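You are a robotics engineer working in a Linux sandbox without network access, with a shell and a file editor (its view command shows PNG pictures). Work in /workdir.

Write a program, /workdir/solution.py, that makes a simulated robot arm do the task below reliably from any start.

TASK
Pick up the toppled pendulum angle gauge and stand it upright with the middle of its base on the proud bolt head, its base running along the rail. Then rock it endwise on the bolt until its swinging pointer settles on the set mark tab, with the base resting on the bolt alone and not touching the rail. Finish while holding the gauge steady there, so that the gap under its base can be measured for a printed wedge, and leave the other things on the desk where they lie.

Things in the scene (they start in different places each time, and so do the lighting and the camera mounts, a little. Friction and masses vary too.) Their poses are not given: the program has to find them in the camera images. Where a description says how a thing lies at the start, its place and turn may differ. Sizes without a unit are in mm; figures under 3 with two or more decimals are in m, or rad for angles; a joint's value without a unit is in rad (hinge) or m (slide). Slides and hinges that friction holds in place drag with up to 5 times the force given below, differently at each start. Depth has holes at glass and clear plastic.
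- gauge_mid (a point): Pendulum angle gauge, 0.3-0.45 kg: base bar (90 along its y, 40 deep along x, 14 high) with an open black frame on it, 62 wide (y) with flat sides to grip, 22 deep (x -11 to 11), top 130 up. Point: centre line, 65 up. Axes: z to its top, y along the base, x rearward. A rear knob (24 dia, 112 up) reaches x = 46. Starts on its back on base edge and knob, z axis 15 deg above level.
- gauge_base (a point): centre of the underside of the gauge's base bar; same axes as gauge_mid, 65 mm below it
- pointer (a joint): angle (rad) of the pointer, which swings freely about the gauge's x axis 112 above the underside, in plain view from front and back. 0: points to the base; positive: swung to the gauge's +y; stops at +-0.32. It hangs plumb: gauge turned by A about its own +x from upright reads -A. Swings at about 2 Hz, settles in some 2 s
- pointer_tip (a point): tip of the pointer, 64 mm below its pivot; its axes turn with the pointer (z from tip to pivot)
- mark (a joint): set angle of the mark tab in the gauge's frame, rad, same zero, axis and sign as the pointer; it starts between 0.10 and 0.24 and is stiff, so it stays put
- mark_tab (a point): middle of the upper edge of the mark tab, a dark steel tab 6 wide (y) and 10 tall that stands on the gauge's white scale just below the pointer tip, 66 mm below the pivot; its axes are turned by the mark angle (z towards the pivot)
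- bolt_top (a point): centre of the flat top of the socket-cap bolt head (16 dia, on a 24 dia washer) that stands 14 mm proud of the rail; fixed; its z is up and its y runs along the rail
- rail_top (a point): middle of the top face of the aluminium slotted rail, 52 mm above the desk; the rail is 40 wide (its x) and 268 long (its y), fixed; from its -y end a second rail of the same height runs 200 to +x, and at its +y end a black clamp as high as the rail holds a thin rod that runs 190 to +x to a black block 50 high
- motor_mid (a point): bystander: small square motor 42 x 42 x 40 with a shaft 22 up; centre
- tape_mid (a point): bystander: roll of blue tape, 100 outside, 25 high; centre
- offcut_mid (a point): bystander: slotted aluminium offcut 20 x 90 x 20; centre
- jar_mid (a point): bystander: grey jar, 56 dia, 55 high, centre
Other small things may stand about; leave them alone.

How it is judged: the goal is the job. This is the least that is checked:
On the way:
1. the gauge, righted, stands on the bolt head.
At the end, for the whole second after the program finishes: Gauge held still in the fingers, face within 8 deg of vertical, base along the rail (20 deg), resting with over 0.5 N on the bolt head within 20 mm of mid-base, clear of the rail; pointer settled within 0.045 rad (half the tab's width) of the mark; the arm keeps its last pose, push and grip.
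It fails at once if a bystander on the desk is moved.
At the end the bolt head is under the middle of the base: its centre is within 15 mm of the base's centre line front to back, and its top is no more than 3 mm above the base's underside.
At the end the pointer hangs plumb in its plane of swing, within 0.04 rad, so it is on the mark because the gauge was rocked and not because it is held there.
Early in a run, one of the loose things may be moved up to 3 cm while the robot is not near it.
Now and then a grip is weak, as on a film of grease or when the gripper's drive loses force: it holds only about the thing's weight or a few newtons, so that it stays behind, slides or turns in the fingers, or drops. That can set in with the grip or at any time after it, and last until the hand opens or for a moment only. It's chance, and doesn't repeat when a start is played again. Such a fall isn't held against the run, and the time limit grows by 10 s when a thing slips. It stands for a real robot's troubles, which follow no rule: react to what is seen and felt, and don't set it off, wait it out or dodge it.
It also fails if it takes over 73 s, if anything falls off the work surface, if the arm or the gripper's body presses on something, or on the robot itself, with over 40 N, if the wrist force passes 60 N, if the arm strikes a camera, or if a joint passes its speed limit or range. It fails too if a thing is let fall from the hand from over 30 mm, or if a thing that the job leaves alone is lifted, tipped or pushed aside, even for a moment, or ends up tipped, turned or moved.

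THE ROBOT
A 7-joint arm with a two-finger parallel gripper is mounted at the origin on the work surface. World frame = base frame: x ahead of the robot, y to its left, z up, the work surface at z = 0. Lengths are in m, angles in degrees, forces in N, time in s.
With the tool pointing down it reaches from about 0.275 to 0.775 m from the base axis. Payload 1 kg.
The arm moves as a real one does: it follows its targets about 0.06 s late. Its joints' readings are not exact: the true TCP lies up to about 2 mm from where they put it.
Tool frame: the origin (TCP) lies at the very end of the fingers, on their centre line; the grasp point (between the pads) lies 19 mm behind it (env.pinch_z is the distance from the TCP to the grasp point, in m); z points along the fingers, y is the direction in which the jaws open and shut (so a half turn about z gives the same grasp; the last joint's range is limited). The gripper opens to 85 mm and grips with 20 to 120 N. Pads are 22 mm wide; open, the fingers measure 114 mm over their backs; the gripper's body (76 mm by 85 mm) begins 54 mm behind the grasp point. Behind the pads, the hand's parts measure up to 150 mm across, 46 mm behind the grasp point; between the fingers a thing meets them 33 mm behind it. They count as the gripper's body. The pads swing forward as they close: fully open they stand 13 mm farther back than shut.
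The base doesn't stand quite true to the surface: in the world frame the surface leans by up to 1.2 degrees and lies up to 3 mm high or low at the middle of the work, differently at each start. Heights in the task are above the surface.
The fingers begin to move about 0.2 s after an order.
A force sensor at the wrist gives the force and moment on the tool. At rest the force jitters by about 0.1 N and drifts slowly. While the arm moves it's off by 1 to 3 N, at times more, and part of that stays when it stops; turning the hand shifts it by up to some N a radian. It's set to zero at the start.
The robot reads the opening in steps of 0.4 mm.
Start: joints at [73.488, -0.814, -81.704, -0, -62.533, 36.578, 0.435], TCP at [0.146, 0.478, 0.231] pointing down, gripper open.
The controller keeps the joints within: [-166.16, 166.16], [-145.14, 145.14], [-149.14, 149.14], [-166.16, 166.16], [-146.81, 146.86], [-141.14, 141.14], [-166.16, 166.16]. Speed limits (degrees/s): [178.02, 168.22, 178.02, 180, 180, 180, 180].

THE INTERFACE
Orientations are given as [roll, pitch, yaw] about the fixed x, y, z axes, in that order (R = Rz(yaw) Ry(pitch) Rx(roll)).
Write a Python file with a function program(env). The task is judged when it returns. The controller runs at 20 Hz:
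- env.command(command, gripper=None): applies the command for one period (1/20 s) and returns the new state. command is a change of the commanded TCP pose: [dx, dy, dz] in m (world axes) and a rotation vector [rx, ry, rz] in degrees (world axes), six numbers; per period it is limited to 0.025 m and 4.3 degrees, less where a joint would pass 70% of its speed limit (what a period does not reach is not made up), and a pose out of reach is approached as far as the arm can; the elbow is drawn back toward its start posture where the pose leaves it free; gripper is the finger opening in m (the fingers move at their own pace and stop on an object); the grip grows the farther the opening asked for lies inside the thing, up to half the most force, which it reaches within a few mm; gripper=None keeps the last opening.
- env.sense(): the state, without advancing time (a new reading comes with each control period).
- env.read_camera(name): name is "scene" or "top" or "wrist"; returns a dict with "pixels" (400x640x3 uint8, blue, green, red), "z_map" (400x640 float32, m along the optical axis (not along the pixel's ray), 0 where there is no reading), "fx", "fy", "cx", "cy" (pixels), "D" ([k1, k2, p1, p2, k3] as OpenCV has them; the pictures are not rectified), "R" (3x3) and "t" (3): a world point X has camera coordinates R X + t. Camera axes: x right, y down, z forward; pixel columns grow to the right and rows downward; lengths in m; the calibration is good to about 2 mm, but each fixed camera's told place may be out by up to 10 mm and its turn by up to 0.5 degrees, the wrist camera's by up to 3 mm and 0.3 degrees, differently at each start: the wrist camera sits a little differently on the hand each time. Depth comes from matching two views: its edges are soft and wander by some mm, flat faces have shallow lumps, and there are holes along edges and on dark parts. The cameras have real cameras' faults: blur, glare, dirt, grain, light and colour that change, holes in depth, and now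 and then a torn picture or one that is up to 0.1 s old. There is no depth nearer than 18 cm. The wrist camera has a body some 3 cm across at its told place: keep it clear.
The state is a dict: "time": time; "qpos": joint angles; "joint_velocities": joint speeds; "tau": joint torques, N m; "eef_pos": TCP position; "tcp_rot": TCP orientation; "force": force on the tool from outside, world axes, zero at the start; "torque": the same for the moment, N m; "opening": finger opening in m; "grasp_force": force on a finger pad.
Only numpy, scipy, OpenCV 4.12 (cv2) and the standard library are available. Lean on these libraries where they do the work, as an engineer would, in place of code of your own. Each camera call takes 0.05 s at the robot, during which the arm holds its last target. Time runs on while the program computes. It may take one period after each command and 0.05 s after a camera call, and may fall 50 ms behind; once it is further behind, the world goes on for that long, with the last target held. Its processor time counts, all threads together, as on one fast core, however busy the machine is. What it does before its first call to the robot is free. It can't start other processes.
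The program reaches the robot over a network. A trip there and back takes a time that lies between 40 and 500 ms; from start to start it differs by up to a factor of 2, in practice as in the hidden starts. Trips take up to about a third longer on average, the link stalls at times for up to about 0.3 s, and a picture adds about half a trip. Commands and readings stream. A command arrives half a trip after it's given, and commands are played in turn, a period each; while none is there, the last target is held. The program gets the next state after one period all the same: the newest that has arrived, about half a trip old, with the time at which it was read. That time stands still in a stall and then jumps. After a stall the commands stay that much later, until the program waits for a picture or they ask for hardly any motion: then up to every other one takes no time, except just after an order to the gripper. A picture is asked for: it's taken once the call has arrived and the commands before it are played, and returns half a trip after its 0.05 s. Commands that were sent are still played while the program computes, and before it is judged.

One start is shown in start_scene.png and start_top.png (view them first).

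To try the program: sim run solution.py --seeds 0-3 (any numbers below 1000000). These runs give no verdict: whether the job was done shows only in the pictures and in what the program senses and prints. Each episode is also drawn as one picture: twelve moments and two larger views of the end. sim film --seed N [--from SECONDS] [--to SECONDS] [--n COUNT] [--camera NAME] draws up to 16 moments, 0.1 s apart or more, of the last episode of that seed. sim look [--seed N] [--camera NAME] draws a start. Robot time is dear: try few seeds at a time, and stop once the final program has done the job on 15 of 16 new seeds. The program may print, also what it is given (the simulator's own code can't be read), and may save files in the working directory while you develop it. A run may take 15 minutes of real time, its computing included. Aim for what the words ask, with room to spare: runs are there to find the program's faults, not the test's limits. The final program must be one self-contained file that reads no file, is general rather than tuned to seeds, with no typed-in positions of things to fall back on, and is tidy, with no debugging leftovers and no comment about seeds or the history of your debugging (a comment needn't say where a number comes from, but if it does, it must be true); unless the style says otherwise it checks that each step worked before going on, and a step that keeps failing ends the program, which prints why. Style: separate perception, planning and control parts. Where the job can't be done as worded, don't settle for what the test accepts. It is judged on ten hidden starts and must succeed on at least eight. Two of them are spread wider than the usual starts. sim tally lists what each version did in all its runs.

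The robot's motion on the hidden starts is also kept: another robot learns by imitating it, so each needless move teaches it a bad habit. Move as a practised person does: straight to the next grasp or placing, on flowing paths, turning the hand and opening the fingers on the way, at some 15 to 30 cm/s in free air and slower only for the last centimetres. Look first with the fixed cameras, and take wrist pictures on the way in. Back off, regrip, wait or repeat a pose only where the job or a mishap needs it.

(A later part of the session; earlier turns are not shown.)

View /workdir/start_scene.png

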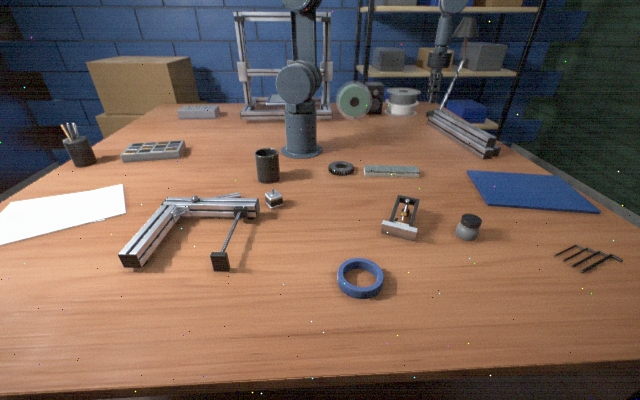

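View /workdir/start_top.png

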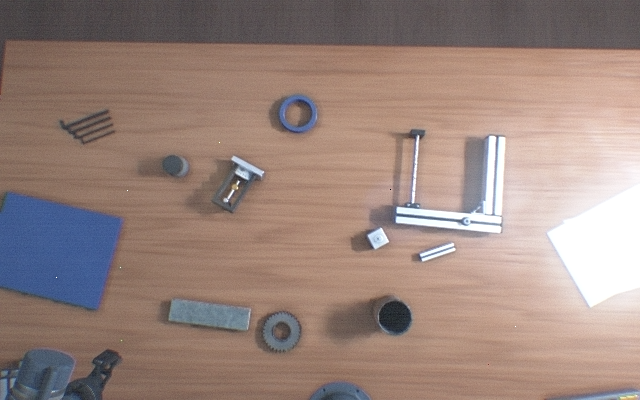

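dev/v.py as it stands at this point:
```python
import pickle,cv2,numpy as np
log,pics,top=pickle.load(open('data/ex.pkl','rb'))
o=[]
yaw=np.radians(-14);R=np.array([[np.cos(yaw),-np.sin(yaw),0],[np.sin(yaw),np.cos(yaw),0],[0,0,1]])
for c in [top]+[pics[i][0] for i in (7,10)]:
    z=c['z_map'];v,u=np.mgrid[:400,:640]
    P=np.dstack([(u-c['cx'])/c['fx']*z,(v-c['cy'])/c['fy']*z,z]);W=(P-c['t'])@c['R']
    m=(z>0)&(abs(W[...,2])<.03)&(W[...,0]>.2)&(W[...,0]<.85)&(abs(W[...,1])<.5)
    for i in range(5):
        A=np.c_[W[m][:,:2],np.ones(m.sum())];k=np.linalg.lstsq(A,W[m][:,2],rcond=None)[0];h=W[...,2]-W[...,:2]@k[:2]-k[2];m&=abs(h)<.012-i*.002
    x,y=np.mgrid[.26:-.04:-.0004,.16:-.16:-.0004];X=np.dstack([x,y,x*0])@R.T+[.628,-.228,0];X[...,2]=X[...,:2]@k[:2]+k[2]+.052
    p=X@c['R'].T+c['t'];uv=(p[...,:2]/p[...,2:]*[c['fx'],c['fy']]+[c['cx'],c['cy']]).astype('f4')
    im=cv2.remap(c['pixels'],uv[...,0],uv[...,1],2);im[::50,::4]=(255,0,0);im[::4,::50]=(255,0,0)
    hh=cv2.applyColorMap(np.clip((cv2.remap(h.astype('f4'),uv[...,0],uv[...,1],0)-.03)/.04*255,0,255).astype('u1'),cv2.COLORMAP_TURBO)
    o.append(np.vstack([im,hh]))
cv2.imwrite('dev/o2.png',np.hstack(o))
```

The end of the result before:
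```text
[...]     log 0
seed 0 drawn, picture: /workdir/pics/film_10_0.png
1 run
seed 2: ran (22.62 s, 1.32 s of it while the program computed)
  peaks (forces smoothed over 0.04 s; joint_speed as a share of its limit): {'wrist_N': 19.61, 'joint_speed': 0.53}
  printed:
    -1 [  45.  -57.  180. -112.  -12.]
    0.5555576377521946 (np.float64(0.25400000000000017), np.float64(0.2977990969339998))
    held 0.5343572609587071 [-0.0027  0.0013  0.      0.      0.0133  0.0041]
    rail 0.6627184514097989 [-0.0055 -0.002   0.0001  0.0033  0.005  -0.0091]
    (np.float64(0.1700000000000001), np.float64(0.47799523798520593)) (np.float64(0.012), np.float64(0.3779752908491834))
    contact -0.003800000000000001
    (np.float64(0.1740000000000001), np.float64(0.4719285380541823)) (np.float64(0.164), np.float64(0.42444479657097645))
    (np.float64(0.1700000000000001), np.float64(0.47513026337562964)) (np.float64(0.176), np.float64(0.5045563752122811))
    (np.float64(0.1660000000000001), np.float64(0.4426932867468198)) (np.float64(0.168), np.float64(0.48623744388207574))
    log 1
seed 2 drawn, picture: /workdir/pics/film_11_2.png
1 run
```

```bash
cd /workdir; cat > dev/v.py <<'E'
import pickle,cv2,numpy as np
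np.set_printoptions(precision=3,suppress=True,linewidth=200)
o=[];f=[]
for k in(0,1):
    L=pickle.load(open('data/r%03d.pkl'%k,'rb'))
    P=[p[1]['pixels'] for p in L['pics'][1:]]
    o.append(np.hstack([cv2.resize(P[i][130:330,260:420],None,fx=3,fy=3,interpolation=2) for i in(0,1,2,-1)]))
    f.append(np.hstack([P[0],P[2],P[-1]]))
    for i,(s,c,g) in enumerate(L['steps']):
        if k==0 and i>60 and (i%3==0): print('%.2f'%s['time'],(s['eef_pos']*1e3).round(1),'%.1f'%(c[2]*1e3),s['force'].round(1),s['torque'],'%.1f %.1f'%(s['opening']*1e3,s['grasp_force']))
cv2.imwrite('dev/o.png',np.vstack(o+f))
E
python3 dev/v.py
```

View /workdir/dev/o.png

View /workdir/pics/film_11_2.png

```text
4.35 [539.9 311.6  72.7] 46.0 [ 2.2 -2.3 -1.3] [ 0.029 -0.248  0.01 ] 85.2 0.0
4.50 [545.8 314.9  53.4] 36.7 [ 2.5 -1.4 -2.2] [ 0.085 -0.337  0.024] 85.2 0.0
4.65 [548.9 316.6  37.2] 34.2 [ 2.6 -1.5 -2.6] [ 0.112 -0.387  0.021] 85.2 0.0
4.82 [549.7 317.2  31.4] 34.2 [ 1.9 -1.7 -2.5] [ 0.117 -0.393  0.026] 85.2 0.0
4.96 [550.1 317.6  32.3] 34.2 [ 1.8 -1.7 -1.6] [ 0.1   -0.367  0.029] 85.2 0.0
5.11 [550.9 318.1  33.7] 34.2 [ 1.5 -2.  -1.9] [ 0.107 -0.374  0.032] 82.1 0.0
5.25 [550.8 318.   34.4] 34.2 [ 1.5 -2.3 -1.9] [ 0.097 -0.375  0.029] 62.6 0.0
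5.41 [550.7 318.   34.8] 34.2 [ 1.6 -0.9 -1.1] [ 0.167 -0.296 -0.059] 61.4 66.0
5.55 [550.8 317.7  34.8] 34.2 [ 1.4 -1.  -1. ] [ 0.266 -0.276 -0.117] 61.4 66.1
5.70 [550.8 317.5  34.8] 34.2 [ 1.2 -0.6 -1.2] [ 0.287 -0.264 -0.107] 61.4 66.1
6.14 [550.9 317.3  34.8] 34.8 [ 1.6 -0.7 -1.3] [ 0.323 -0.282 -0.114] 61.4 66.1
6.30 [550.9 317.3  34.8] 43.9 [ 1.2 -1.3 -3. ] [ 0.33  -0.43  -0.075] 61.4 66.1
6.45 [550.6 317.1  37.3] 67.2 [ 1.8 -1.5 -6.7] [ 0.427 -0.929  0.019] 61.4 65.9
6.60 [549.9 316.7  50.8] 100.0 [ 1.6 -2.  -7.2] [ 0.455 -0.971  0.018] 61.4 65.9
6.71 [549.2 316.3  70.3] 134.3 [ 2.5 -1.9 -5.9] [ 0.4   -0.902  0.025] 61.4 65.9
6.89 [552.  316.9 116.8] 166.2 [ 2.6 -1.8 -4.3] [ 0.416 -0.899  0.008] 61.4 65.7
7.04 [554.2 311.8 152.9] 185.8 [ 2.3 -1.3 -4.6] [ 0.378 -0.79  -0.017] 61.4 65.7
7.20 [559.1 291.4 182.1] 194.5 [ 1.9 -1.  -4.1] [ 0.288 -0.661 -0.044] 61.4 65.7
7.33 [563.8 262.4 197. ] 198.6 [ 3.  -2.5 -4.1] [ 0.086 -0.538 -0.005] 61.4 65.7
7.50 [570.8 225.5 203.9] 200.5 [ 2.5 -2.  -3.9] [ 0.024 -0.424 -0.024] 61.4 65.7
7.65 [578.3 190.2 206.3] 201.3 [ 2.  -3.  -4.1] [-0.048 -0.292 -0.038] 61.4 65.7
7.80 [585.9 154.8 207.4] 201.5 [ 3.5 -1.8 -3.3] [-0.085 -0.157 -0.044] 61.4 65.7
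7.92 [592.2 125.1 207.8] 201.6 [ 2.7 -1.2 -1.7] [-0.11  -0.05  -0.052] 61.4 65.7
8.10 [600.   83.  207.4] 201.5 [ 3.3 -2.8 -2.1] [-0.107  0.079 -0.064] 61.4 65.7
8.22 [605.6  52.7 206.8] 201.3 [ 2.7 -2.7 -1.7] [-0.103  0.201 -0.074] 61.4 65.7
8.40 [615.    9.8 206.6] 200.8 [ 3.1 -4.  -1.1] [-0.08   0.348 -0.073] 61.4 65.7
8.54 [622.5 -25.1 206.1] 199.7 [ 3.1 -3.6 -2.3] [-0.039  0.452 -0.088] 61.4 65.7
8.68 [629.9 -60.3 205.3] 197.8 [ 2.9 -4.5 -2.4] [-0.005  0.542 -0.096] 61.4 65.7
8.85 [ 638.4 -101.6  203.7] 194.6 [ 1.6 -3.6 -2.4] [ 0.031  0.637 -0.113] 61.4 65.8
8.99 [ 645.5 -134.2  201.6] 190.2 [ 2.  -5.1 -0.4] [ 0.097  0.749 -0.103] 61.4 65.8
9.15 [ 653.  -167.   201.8] 187.1 [ 3.1 -4.8 -0.3] [ 0.061  0.727 -0.154] 61.4 65.8
9.30 [ 656.5 -185.2  195.4] 186.6 [ 2.4 -5.2 -1.2] [ 0.065  0.752 -0.164] 61.4 65.8
9.89 [ 658.7 -190.7  187.2] 186.3 [ 2.1 -4.4 -1. ] [ 0.135  0.786 -0.119] 61.4 65.8
10.05 [ 658.8 -191.   187.1] 182.4 [ 2.2 -4.3 -1. ] [ 0.139  0.793 -0.117] 61.4 65.8
10.22 [ 661.6 -192.4  189.7] 173.3 [ 1.9 -3.2  0.2] [ 0.184  0.715 -0.074] 61.4 65.8
10.34 [ 662.3 -194.8  185.2] 165.7 [ 2.5 -4.8 -0.5] [ 0.111  0.735 -0.135] 61.4 65.8
10.51 [ 659.1 -192.7  168.2] 163.4 [ 2.2 -4.3 -1.3] [ 0.208  0.894 -0.102] 61.4 65.8
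10.68 [ 659.6 -192.4  163.2] 163.4 [ 2.5 -4.1 -0.6] [ 0.178  0.804 -0.117] 61.4 65.8
10.81 [ 659.8 -192.5  163.2] 163.4 [ 2.2 -4.2 -0.6] [ 0.183  0.815 -0.104] 61.4 65.8
10.97 [ 659.9 -192.6  163.4] 163.4 [ 2.3 -4.3 -0.7] [ 0.187  0.823 -0.103] 61.4 65.8
11.11 [ 660.1 -192.6  163.5] 162.8 [ 2.1 -4.  -0.9] [ 0.19   0.826 -0.105] 61.4 65.8
11.27 [ 660.3 -192.4  163.7] 162.2 [ 2.2 -3.9 -0.8] [ 0.195  0.821 -0.107] 61.4 65.8
11.42 [ 660.  -192.3  162.8] 161.6 [ 2.1 -4.5 -1.1] [ 0.186  0.829 -0.111] 61.4 65.8
11.57 [ 660.  -192.3  162.1] 161.0 [ 2.2 -4.  -0.8] [ 0.187  0.826 -0.106] 61.4 65.8
11.72 [ 660.  -192.4  161.7] 160.4 [ 2.2 -4.1 -0.7] [ 0.194  0.824 -0.104] 61.4 65.8
11.88 [ 660.2 -192.4  161.4] 159.8 [ 2.2 -4.2 -0.9] [ 0.186  0.816 -0.117] 61.4 65.8
12.03 [ 660.3 -192.5  161.1] 159.2 [ 2.2 -4.2 -1. ] [ 0.189  0.82  -0.113] 61.4 65.8
12.18 [ 660.4 -192.5  160.7] 158.6 [ 2.4 -4.2 -0.9] [ 0.196  0.824 -0.112] 61.4 65.8
12.30 [ 660.5 -192.6  160.5] 158.0 [ 2.2 -3.8 -1. ] [ 0.193  0.821 -0.101] 61.4 65.8
12.47 [ 660.7 -192.6  160.1] 157.4 [ 2.  -3.8 -0.5] [ 0.189  0.821 -0.106] 61.4 65.8
12.62 [ 660.8 -192.7  159.8] 156.8 [ 2.4 -3.9 -0.7] [ 0.185  0.823 -0.105] 61.4 65.8
12.77 [ 660.9 -192.7  159.5] 156.2 [ 2.4 -4.1 -0.5] [ 0.184  0.787 -0.109] 61.4 65.8
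12.91 [ 660.2 -192.5  157.8] 155.6 [ 2.3 -4.2 -1. ] [ 0.196  0.827 -0.117] 61.4 65.8
13.07 [ 659.8 -192.4  156.4] 155.0 [ 2.6 -3.9 -0.8] [ 0.186  0.817 -0.112] 61.4 65.8
13.22 [ 660.  -192.4  156.3] 154.4 [ 1.7 -4.4  1.5] [ 0.116  0.667 -0.137] 61.4 65.8
13.37 [ 660.5 -192.4  156.2] 154.0 [ 1.1 -3.7  3.8] [ 0.125  0.518 -0.107] 61.4 66.0
13.52 [ 660.9 -192.5  156.2] 154.0 [ 0.5 -3.2  6.9] [ 0.109  0.324 -0.098] 61.4 66.3
13.65 [ 661.  -192.5  156.2] 154.0 [ 0.2 -3.1  8.4] [ 0.086  0.185 -0.084] 61.4 66.4
13.82 [ 661.  -192.5  156.2] 154.0 [ 0.2 -3.3  8.6] [ 0.087  0.191 -0.088] 61.4 66.4
13.97 [ 661.  -192.5  156.2] 154.0 [-0.  -3.4  8.6] [ 0.092  0.193 -0.09 ] 61.4 66.4
14.39 [ 661.2 -192.6  156.2] 154.2 [-0.4 -2.7 10.8] [ 0.145  0.031 -0.036] 61.4 66.7
14.54 [ 661.2 -192.6  156.2] 154.5 [-0.3 -2.9 10.8] [ 0.146  0.041 -0.036] 61.4 66.7
14.69 [ 661.3 -192.3  156.3] 154.8 [ 1.4 -3.2  7.5] [ 0.163  0.013 -0.034] 61.4 66.5
14.82 [ 661.7 -191.2  156.3] 155.1 [ 0.5 -3.4 10.2] [-0.018 -0.124 -0.106] 61.4 66.6
14.98 [ 662.2 -189.4  156.4] 155.4 [ 0.  -4.4 10.9] [-0.302 -0.153 -0.235] 61.4 66.7
15.14 [ 662.9 -186.7  156.5] 155.7 [ 0.6 -4.3  8. ] [-0.25   0.005 -0.235] 61.4 66.8
15.29 [ 663.5 -183.3  156.6] 155.8 [ 2.7 -3.6  4.1] [-0.015  0.087 -0.104] 61.4 66.4
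15.42 [ 663.6 -180.5  156.5] 155.6 [ 2.4 -4.   3.8] [ 0.094  0.191 -0.059] 61.4 66.3
15.59 [ 664.3 -176.8  156.3] 155.4 [ 2.8 -4.   4.2] [ 0.061  0.132 -0.061] 61.4 66.3
15.72 [ 664.9 -174.   156. ] 155.1 [ 3.1 -3.4  4.6] [ 0.054  0.114 -0.046] 61.4 66.2
15.87 [ 665.6 -171.3  155.6] 154.8 [ 2.6 -2.9  4.3] [ 0.065  0.165 -0.051] 61.4 66.2
16.04 [ 666.4 -168.3  155.1] 154.6 [ 2.5 -3.3  4. ] [ 0.147  0.279 -0.052] 61.4 66.2
16.19 [ 667.  -166.5  154.9] 154.5 [ 2.9 -1.9  2.2] [0.493 0.372 0.087] 61.4 66.1
16.34 [ 667.  -165.9  154.8] 154.4 [ 3.1 -1.9  2. ] [0.552 0.3   0.153] 61.4 66.1
16.48 [ 666.7 -166.2  154.9] 154.4 [ 2.9 -1.1  2.6] [0.566 0.223 0.182] 61.4 66.1
16.63 [ 666.5 -166.5  154.9] 154.3 [ 3.3 -0.6  4.5] [ 0.613 -0.036  0.316] 61.4 66.2
16.79 [ 666.3 -166.8  154.9] 154.4 [3.6 0.4 6. ] [ 0.664 -0.313  0.44 ] 61.4 66.4
17.32 [ 666.1 -166.9  154.9] 154.5 [4.6 0.5 8.1] [ 0.494 -0.734  0.525] 61.4 66.4
17.48 [ 666.1 -166.8  154.9] 154.6 [4.8 1.2 8.6] [ 0.538 -0.795  0.578] 61.4 66.5
17.62 [ 666.  -166.9  154.9] 154.7 [5.  1.1 8.8] [ 0.59  -0.859  0.621] 61.4 66.5
18.15 [ 665.9 -166.8  154.8] 154.8 [ 5.6  0.3 10.2] [ 0.295 -1.087  0.58 ] 61.4 66.6
18.27 [ 665.9 -166.8  154.8] 155.0 [5.3 0.4 9.9] [ 0.298 -1.082  0.57 ] 61.4 66.6
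18.38 [ 665.9 -166.8  154.9] 155.2 [ 5.4  0.6 10.3] [ 0.302 -1.118  0.589] 61.4 66.6
18.58 [ 665.9 -166.8  154.8] 155.4 [ 5.7  0.7 10.6] [ 0.379 -1.181  0.649] 61.4 66.6
```

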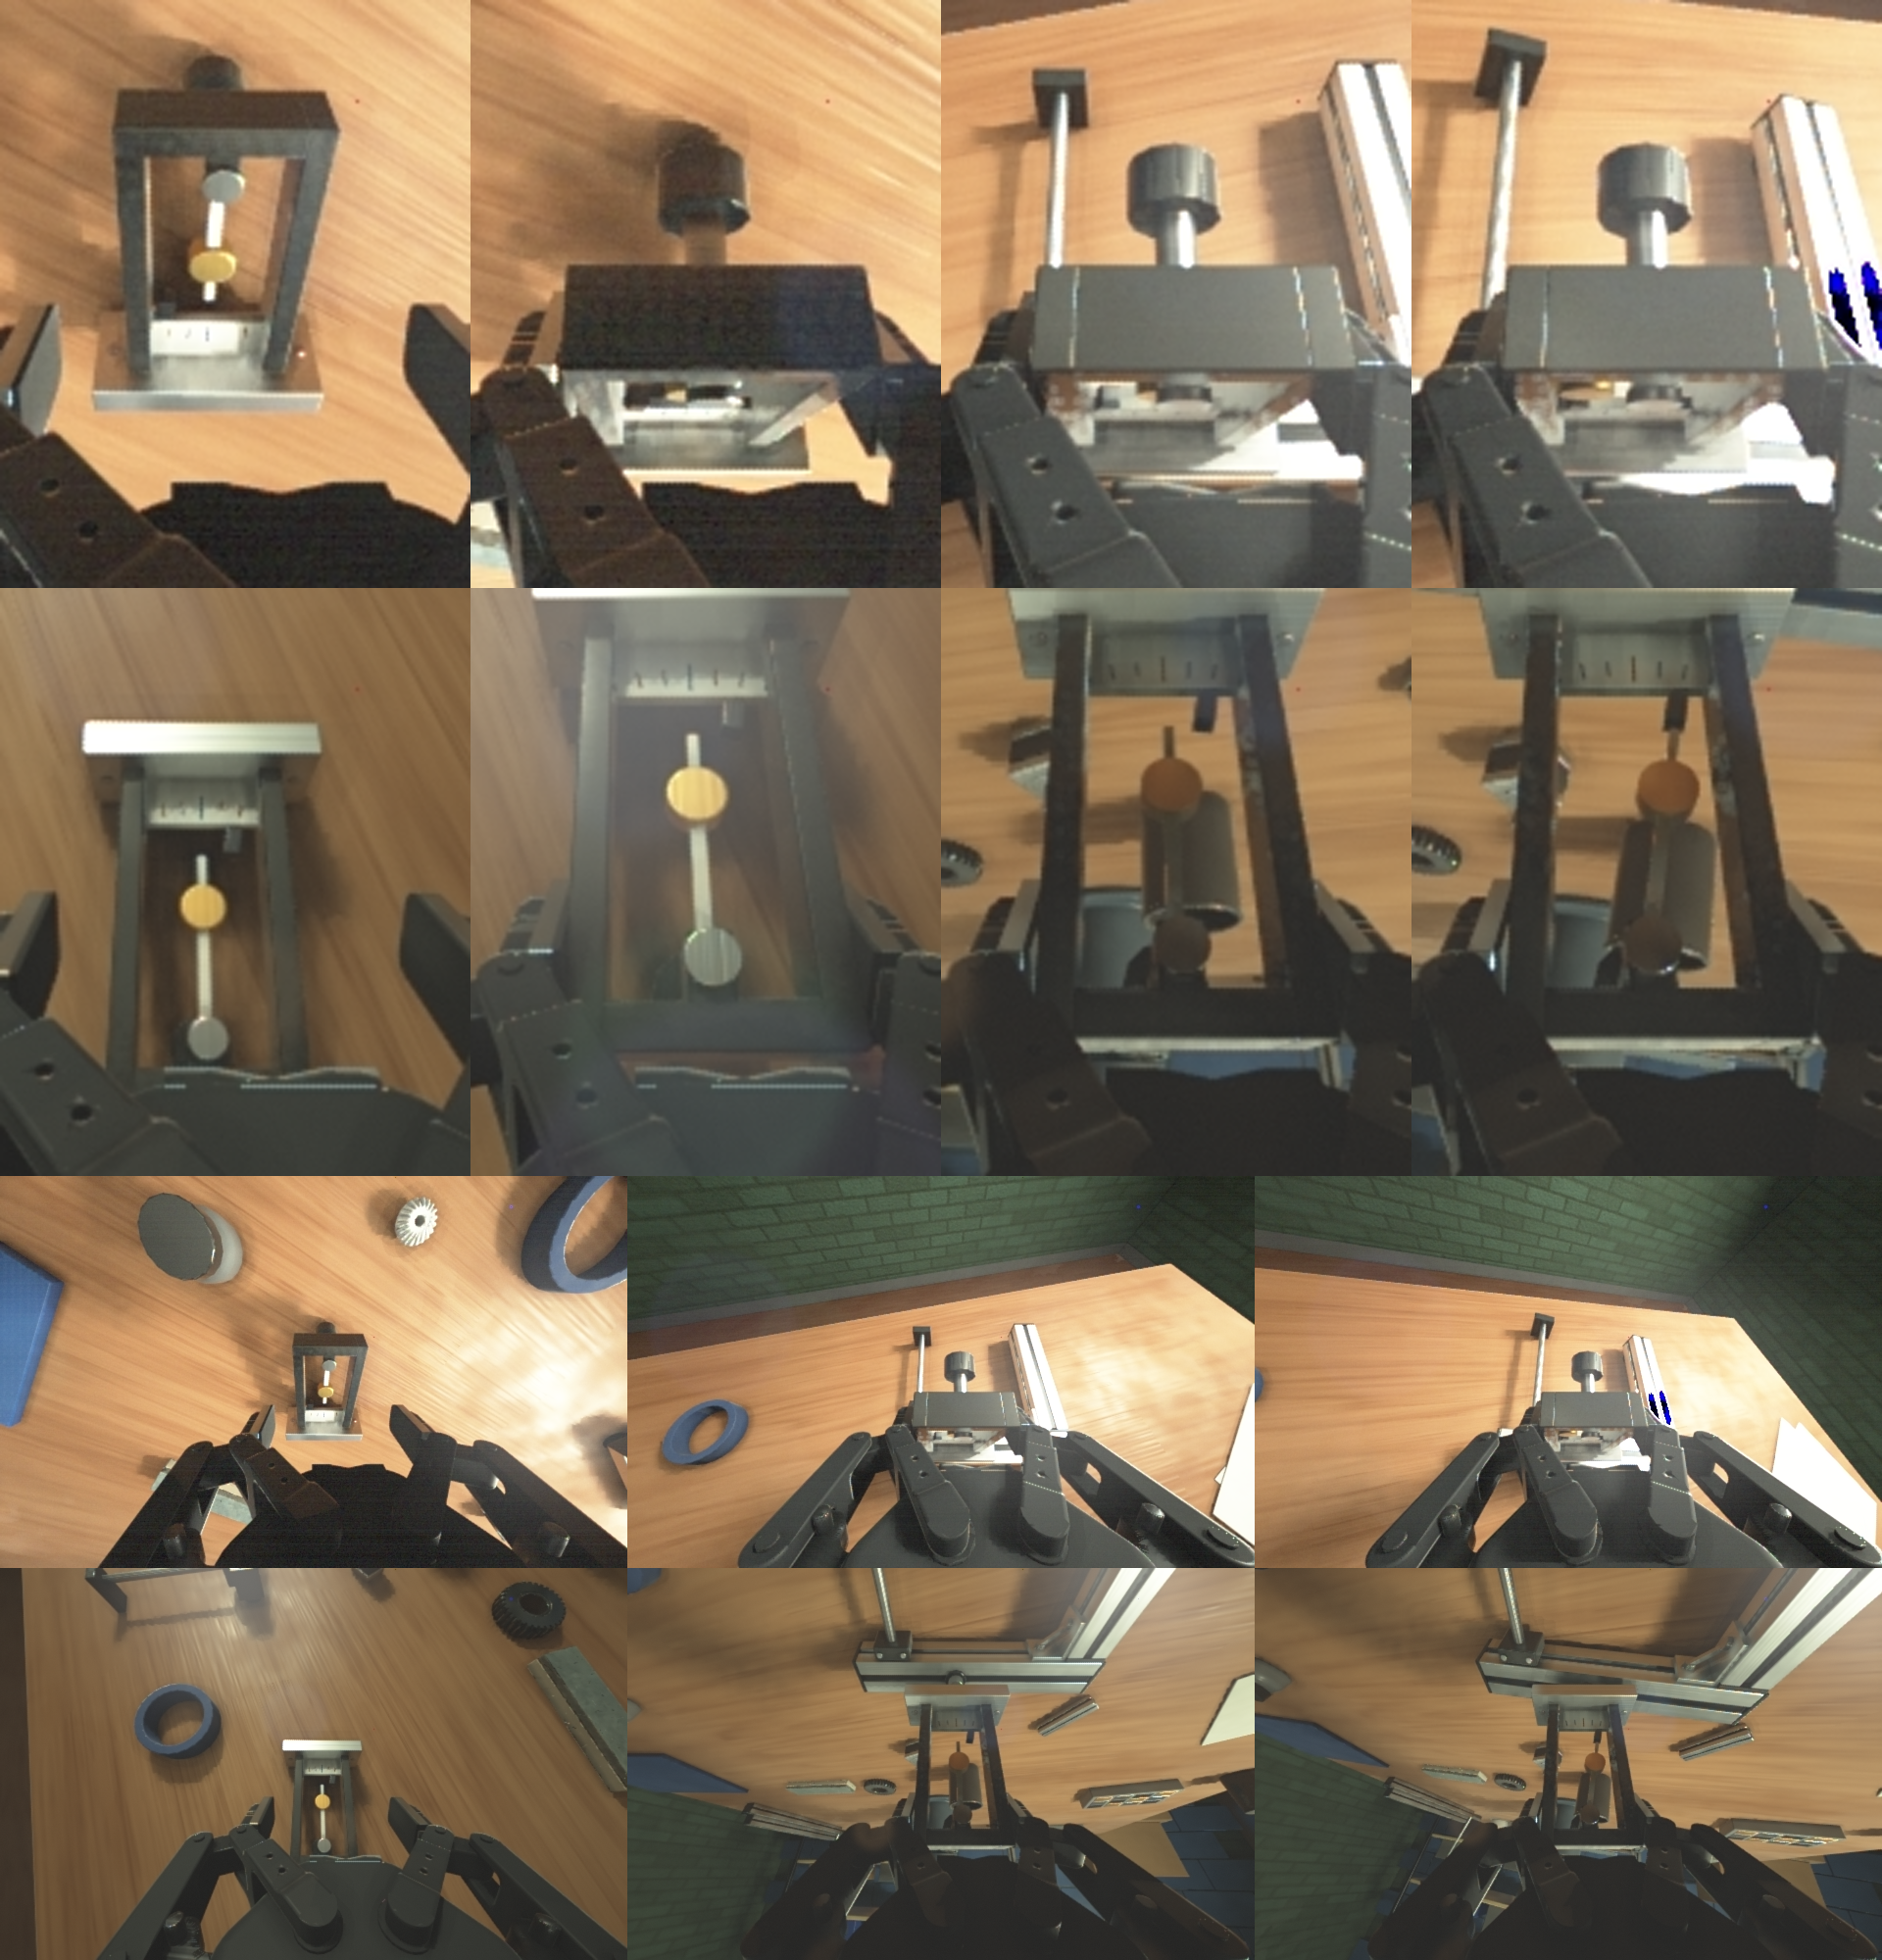

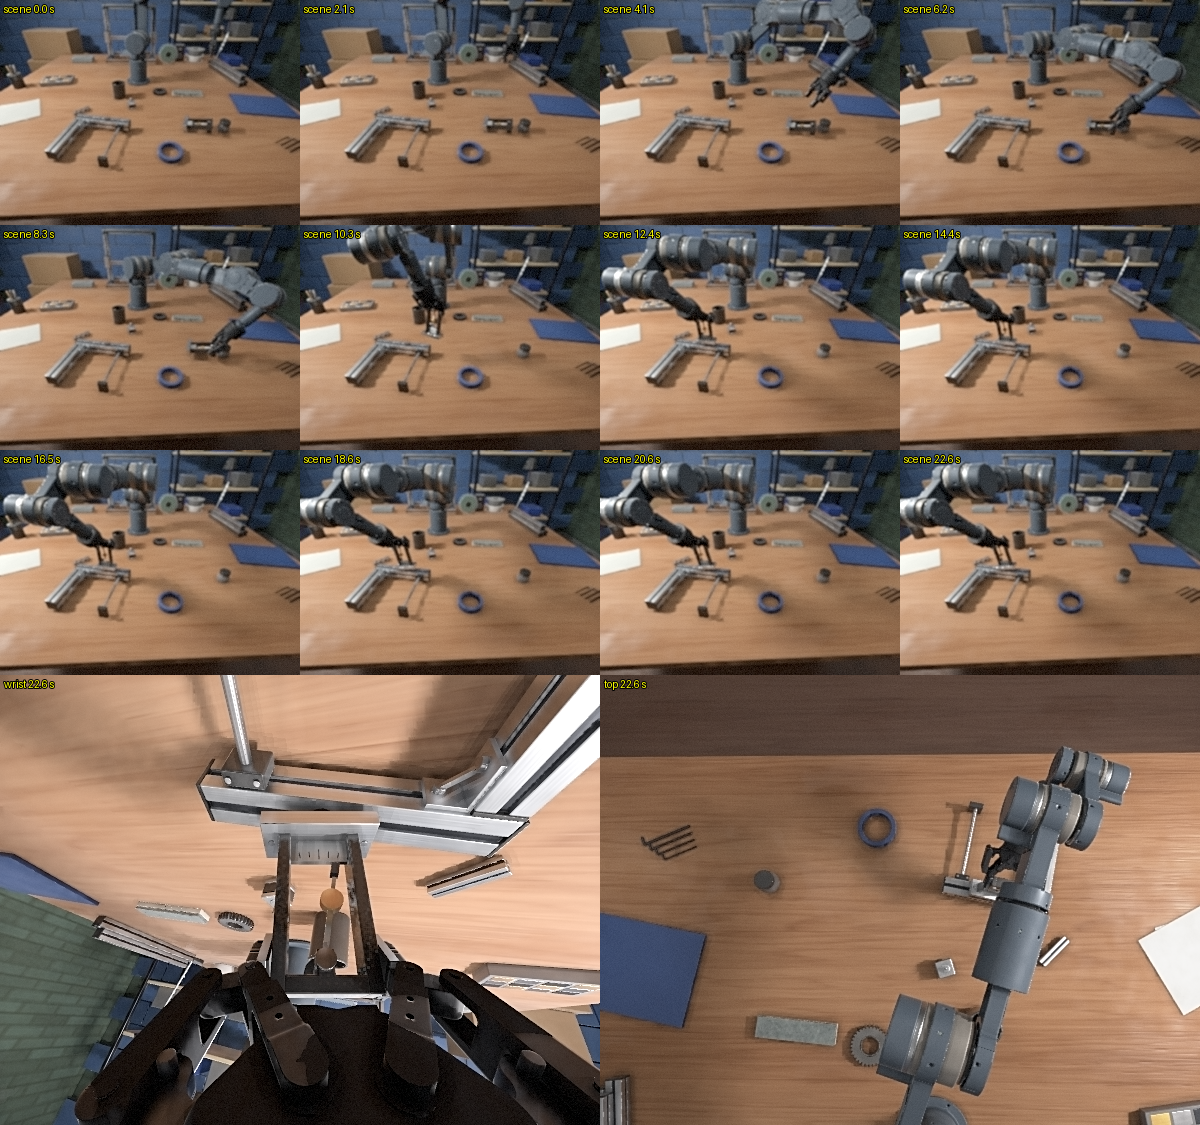

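```bash
cd /workdir; cat > dev/lib.py <<'E'
import sys,time,pickle,os
exec(open('solution.py').read() if os.path.exists('solution.py') else open('dev/p1.py').read()+open('dev/p2.py').read())
np.set_printoptions(precision=3,suppress=True,linewidth=200)
def load(k): return pickle.load(open('data/r%03d.pkl'%k,'rb'))
def tool_of(s):
    T=pose(*s['eef_pos']);T[:3,:3]=Rotation.from_euler('xyz',s['tcp_rot'],degrees=True).as_matrix();return T
def pic(L,i):
    n,c,s=L['pics'][i];return Picture(c,tool_of(s) if n=='wrist' else None)
def draw(p,items,s=3,box=None,gain=1):
    im=cv2.resize(p.pixels,None,fx=s,fy=s,interpolation=cv2.INTER_CUBIC)
    if gain!=1: im=(255*(im/255.)**(1/gain)).astype('u1')
    for j,(e,T,sol) in enumerate(items):
        e=p.visible(e,T,*sol)
        for u,v in (p.project(placed(T,e[:,:3]))+.5)*s-.5: cv2.circle(im,(int(round(u)),int(round(v))),1,[(0,255,0),(0,0,255),(255,0,0)][j%3],-1)
    return im if box is None else im[box[1]*s:box[3]*s,box[0]*s:box[2]*s]
def swing(a): return about(PIVOT,pose(roll=a))
E
cat > dev/t3.py <<'E'
exec(open('dev/lib.py').read())
o=[]
KN=np.vstack([circle((46,0,112),12,0,24),circle((30,0,112),12,0,24)])
for k,i,m,pt in[(1,2,.17,0),(1,-1,.17,.17),(0,3,.245,0),(0,2,.245,0)]:
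    L=load(k);p=pic(L,i);grip=L['notes'][1][2]['grip']
    f=track_held(p,grip);print(f.score,coordinates(inv(grip)@f.pose));g=p.tool@(f.pose if k else grip)
    S=[(GAUGE,g)]
    o.append(draw(p,[(GAUGE_EDGES,g,S),(TAB_EDGES[::2],g@swing(m),S),(POINTER_EDGES,g@swing(pt),S),(KN,g,[(FRAME,g)])],6,(260,110,420,300),1.5))
cv2.imwrite('dev/o.png',np.vstack([np.hstack(o[:2]),np.hstack(o[2:])]))
L=load(1)
for i,(s,c,g) in enumerate(L['steps']):
    if i>170 and (i%3==0): print('%.2f'%s['time'],(s['eef_pos']*1e3).round(1),((c-s['eef_pos'])*1e3).round(1),s['force'].round(1),s['torque'],'%.1f %.1f'%(s['opening']*1e3,s['grasp_force']))
E
python3 dev/t3.py
```

View /workdir/dev/o.png

```text
0.47285459046408723 [-0.001  0.     0.    -0.     0.024 -0.009]
0.5012186582101564 [-0.003  0.001 -0.002  0.     0.035  0.003]
0.3521152340081177 [-0.007  0.006  0.    -0.     0.039  0.037]
0.5345990741848766 [-0.001 -0.002 -0.001 -0.    -0.003 -0.008]
10.59 [588.4 -66.8 205.7] [ -7.8 -64.8 -16.8] [-1.2 -0.5 -3.1] [-0.259 -0.664 -0.024] 61.4 65.8
10.76 [ 584.4 -104.5  201.2] [ -4.6 -33.4 -14.7] [-0.4 -0.  -3.4] [-0.244 -0.752 -0.004] 61.4 65.8
10.90 [ 581.8 -127.   195.2] [ -2.  -11.3  -8.9] [-0.8 -1.3 -2.3] [-0.252 -0.812  0.03 ] 61.4 65.8
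11.56 [ 579.9 -138.   187.9] [-0.5 -0.2 -2.5] [-0.9 -0.5 -2.9] [-0.175 -0.809 -0.034] 61.4 70.9
11.78 [ 580.1 -138.1  188. ] [-2.6  0.3 -7.6] [-1.  -0.3 -2.8] [-0.18  -0.795 -0.029] 61.4 70.9
11.89 [ 580.1 -138.2  186.3] [ -5.4   1.1 -15.5] [-0.6 -0.9 -2.9] [-0.183 -0.821 -0.029] 61.4 70.9
12.07 [ 576.4 -137.9  177.5] [ -2.8   1.2 -14. ] [-0.7 -0.3 -3.2] [-0.179 -0.821 -0.024] 61.4 71.0
12.20 [ 574.5 -138.2  169.9] [-1.   1.4 -8.5] [-0.7 -1.1 -2.9] [-0.197 -0.821 -0.009] 61.4 71.0
12.38 [ 573.1 -137.1  162.7] [ 0.4  0.4 -1.3] [-0.8 -0.3 -3.4] [-0.184 -0.846 -0.025] 61.4 71.0
12.53 [ 573.5 -136.6  161.7] [ 0.  -0.1 -0.3] [-0.7 -0.8 -3.1] [-0.173 -0.828 -0.024] 61.4 71.0
12.68 [ 573.6 -136.5  162.3] [-0.1 -0.2 -0.9] [-0.9 -0.6 -2.9] [-0.179 -0.831 -0.027] 61.4 71.0
12.82 [ 573.5 -136.4  162.4] [-0.  -0.3 -1.6] [-1.  -0.6 -2.9] [-0.173 -0.831 -0.028] 61.4 71.0
12.97 [ 573.3 -136.4  162.1] [ 0.2 -0.4 -1.8] [-1.1 -0.6 -2.8] [-0.17  -0.827 -0.033] 61.4 71.0
13.12 [ 573.3 -136.3  161.7] [ 0.2 -0.4 -2. ] [-0.8 -0.5 -3.1] [-0.164 -0.832 -0.022] 61.4 71.0
13.28 [ 573.3 -136.3  161.1] [ 0.2 -0.4 -2.1] [-0.8 -0.4 -2.7] [-0.179 -0.83  -0.027] 61.4 71.0
13.43 [ 573.4 -136.3  160.5] [ 0.1 -0.4 -2.1] [-0.9 -0.8 -2.9] [-0.172 -0.83  -0.026] 61.4 71.0
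13.56 [ 573.6 -136.4  160.1] [-0.1 -0.3 -2.2] [-1.  -0.7 -2.9] [-0.166 -0.821 -0.036] 61.4 71.0
13.70 [ 573.6 -136.4  159.4] [-0.1 -0.3 -2.2] [-0.9 -0.7 -3.2] [-0.172 -0.821 -0.024] 61.4 71.0
13.88 [ 573.7 -136.4  158.9] [-0.2 -0.3 -2.2] [-0.9 -0.5 -3.1] [-0.174 -0.828 -0.013] 61.4 71.0
14.02 [ 573.8 -136.4  158.4] [-0.3 -0.3 -2.4] [-0.9 -0.9 -3. ] [-0.171 -0.826 -0.026] 61.4 71.0
14.18 [ 573.8 -136.4  158. ] [-0.3 -0.2 -2.6] [-0.8 -0.5 -3.1] [-0.173 -0.825 -0.028] 61.4 71.0
14.26 [ 573.8 -136.4  157.8] [-0.3 -0.2 -3. ] [-0.7 -0.5 -3. ] [-0.17  -0.831 -0.026] 61.4 71.0
14.48 [ 573.9 -136.4  157.1] [-0.4 -0.2 -2.9] [-1.  -0.5 -3. ] [-0.179 -0.827 -0.025] 61.4 71.0
14.59 [ 574.  -136.5  156.8] [-0.5 -0.2 -3.2] [-0.8 -0.4 -3. ] [-0.169 -0.832 -0.032] 61.4 71.0
14.76 [ 574.  -136.5  156.5] [-0.5 -0.2 -3.5] [-0.6 -0.7 -0.6] [-0.123 -0.584 -0.02 ] 61.4 71.0
14.93 [ 574.  -136.4  156.4] [-0.5 -0.2 -3.8] [-0.4 -0.6  3.2] [-0.041 -0.186 -0.022] 61.4 71.2
15.03 [ 573.9 -136.4  156.4] [-0.4 -0.2 -3.8] [ 0.5 -0.9 12.1] [ 0.14   0.659 -0.022] 61.4 72.0
15.22 [ 573.9 -136.4  156.4] [-0.4 -0.2 -3.8] [ 0.5 -1.  12.2] [ 0.127  0.666 -0.014] 61.4 72.0
15.38 [ 573.9 -136.4  156.4] [-0.4 -0.2 -3.8] [ 0.3 -0.7 12. ] [ 0.131  0.671 -0.011] 61.4 72.0
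15.53 [ 573.9 -136.4  156.4] [-0.4 -0.2 -3.8] [ 0.3 -0.9 12.3] [ 0.132  0.667 -0.021] 61.4 72.0
16.05 [ 573.9 -136.4  156.4] [-0.4 -0.3 -3.5] [ 0.3 -0.8 12.1] [ 0.126  0.671 -0.02 ] 61.4 72.0
16.17 [ 573.9 -136.4  156.4] [-0.5 -0.8 -3.1] [ 0.4 -0.9 12.2] [ 0.122  0.674 -0.014] 61.4 72.0
16.35 [ 573.9 -136.4  156.4] [-0.7 -1.7 -2.8] [ 0.6 -0.7 12.3] [ 0.131  0.669 -0.008] 61.4 72.0
16.46 [ 573.9 -136.4  156.4] [-1.  -3.  -2.4] [ 0.1 -0.6 12. ] [ 0.128  0.67  -0.014] 61.4 72.0
16.65 [ 573.7 -136.9  156.4] [-1.1 -4.  -2. ] [ 0.5 -3.2 19. ] [-0.283  1.446  0.254] 61.4 72.7
16.77 [ 573.4 -137.9  156.4] [-1.2 -4.9 -1.7] [ 1.6 -3.4 18.2] [-0.284  1.108  0.226] 61.4 72.7
16.94 [ 572.4 -139.3  156.5] [-0.5 -5.2 -1.4] [ 2.2 -2.9 19.4] [-0.118  1.091  0.157] 61.4 72.8
17.10 [ 572.1 -140.5  156.5] [-0.6 -5.9 -1.2] [ 2.  -2.4 17.7] [-0.089  1.011  0.152] 61.4 72.9
17.19 [ 571.7 -141.2  156.6] [-0.6 -6.9 -1. ] [ 1.  -4.1 16.3] [-0.365  0.954  0.29 ] 61.4 72.9
17.40 [ 571.  -143.8  156.6] [-0.2 -5.7 -0.8] [ 1.4 -2.7 14.6] [-0.086  0.71   0.15 ] 61.4 72.8
17.52 [ 570.7 -145.3  156.5] [-0.1 -5.4 -0.5] [ 1.1 -2.9 13.4] [-0.121  0.63   0.164] 61.4 72.8
17.70 [ 570.4 -147.2  156.5] [ 0.1 -4.2 -0.2] [ 1.1 -3.4 11.8] [-0.167  0.515  0.174] 61.4 72.7
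17.85 [ 570.1 -148.6  156.4] [ 0.3 -3.2  0.1] [ 0.9 -3.2 11.3] [-0.195  0.427  0.191] 61.4 72.7
18.00 [ 569.9 -149.7  156.3] [ 0.5 -2.2  0.4] [ 0.7 -3.4 10. ] [-0.23   0.336  0.193] 61.4 72.6
18.12 [ 569.8 -150.2  156.3] [ 0.6 -1.6  0.7] [ 0.9 -3.2  9.2] [-0.257  0.271  0.198] 61.4 72.5
18.30 [ 569.8 -150.5  156.3] [ 0.6 -1.3  0.9] [ 0.2 -2.9  7.6] [-0.34   0.149  0.201] 61.4 72.4
18.43 [ 569.8 -150.6  156.3] [ 0.5 -1.3  1. ] [-0.1 -2.7  6.1] [-0.348  0.073  0.192] 61.4 72.2
18.97 [ 570.5 -151.1  156.5] [-0.2 -0.8  0.7] [-0.8 -0.2 -2.4] [-0.314 -0.667 -0.005] 61.4 71.4
19.22 [ 570.6 -151.5  157.1] [-0.2 -0.4 -0. ] [-0.9 -0.5 -3.4] [-0.34  -0.785 -0.028] 61.4 71.4
19.41 [ 570.5 -151.5  157.3] [-0.1 -0.3 -0.4] [-1.  -0.5 -3.3] [-0.336 -0.782 -0.024] 61.4 71.4
20.15 [ 570.6 -151.6  157.3] [-0.3 -0.3 -0.5] [-0.8 -0.4 -3.4] [-0.338 -0.793 -0.028] 61.4 71.4
20.29 [ 570.6 -151.6  157.3] [-0.3 -0.3 -0.7] [-1.  -0.6 -3.2] [-0.335 -0.788 -0.03 ] 61.4 71.4
20.39 [ 570.6 -151.6  157.3] [-0.3 -0.3 -0.8] [-1.  -0.3 -3.3] [-0.338 -0.792 -0.025] 61.4 71.4
20.57 [ 570.6 -151.6  157.3] [-0.3 -0.3 -1. ] [-0.9 -0.6 -3.5] [-0.338 -0.791 -0.022] 61.4 71.4
```

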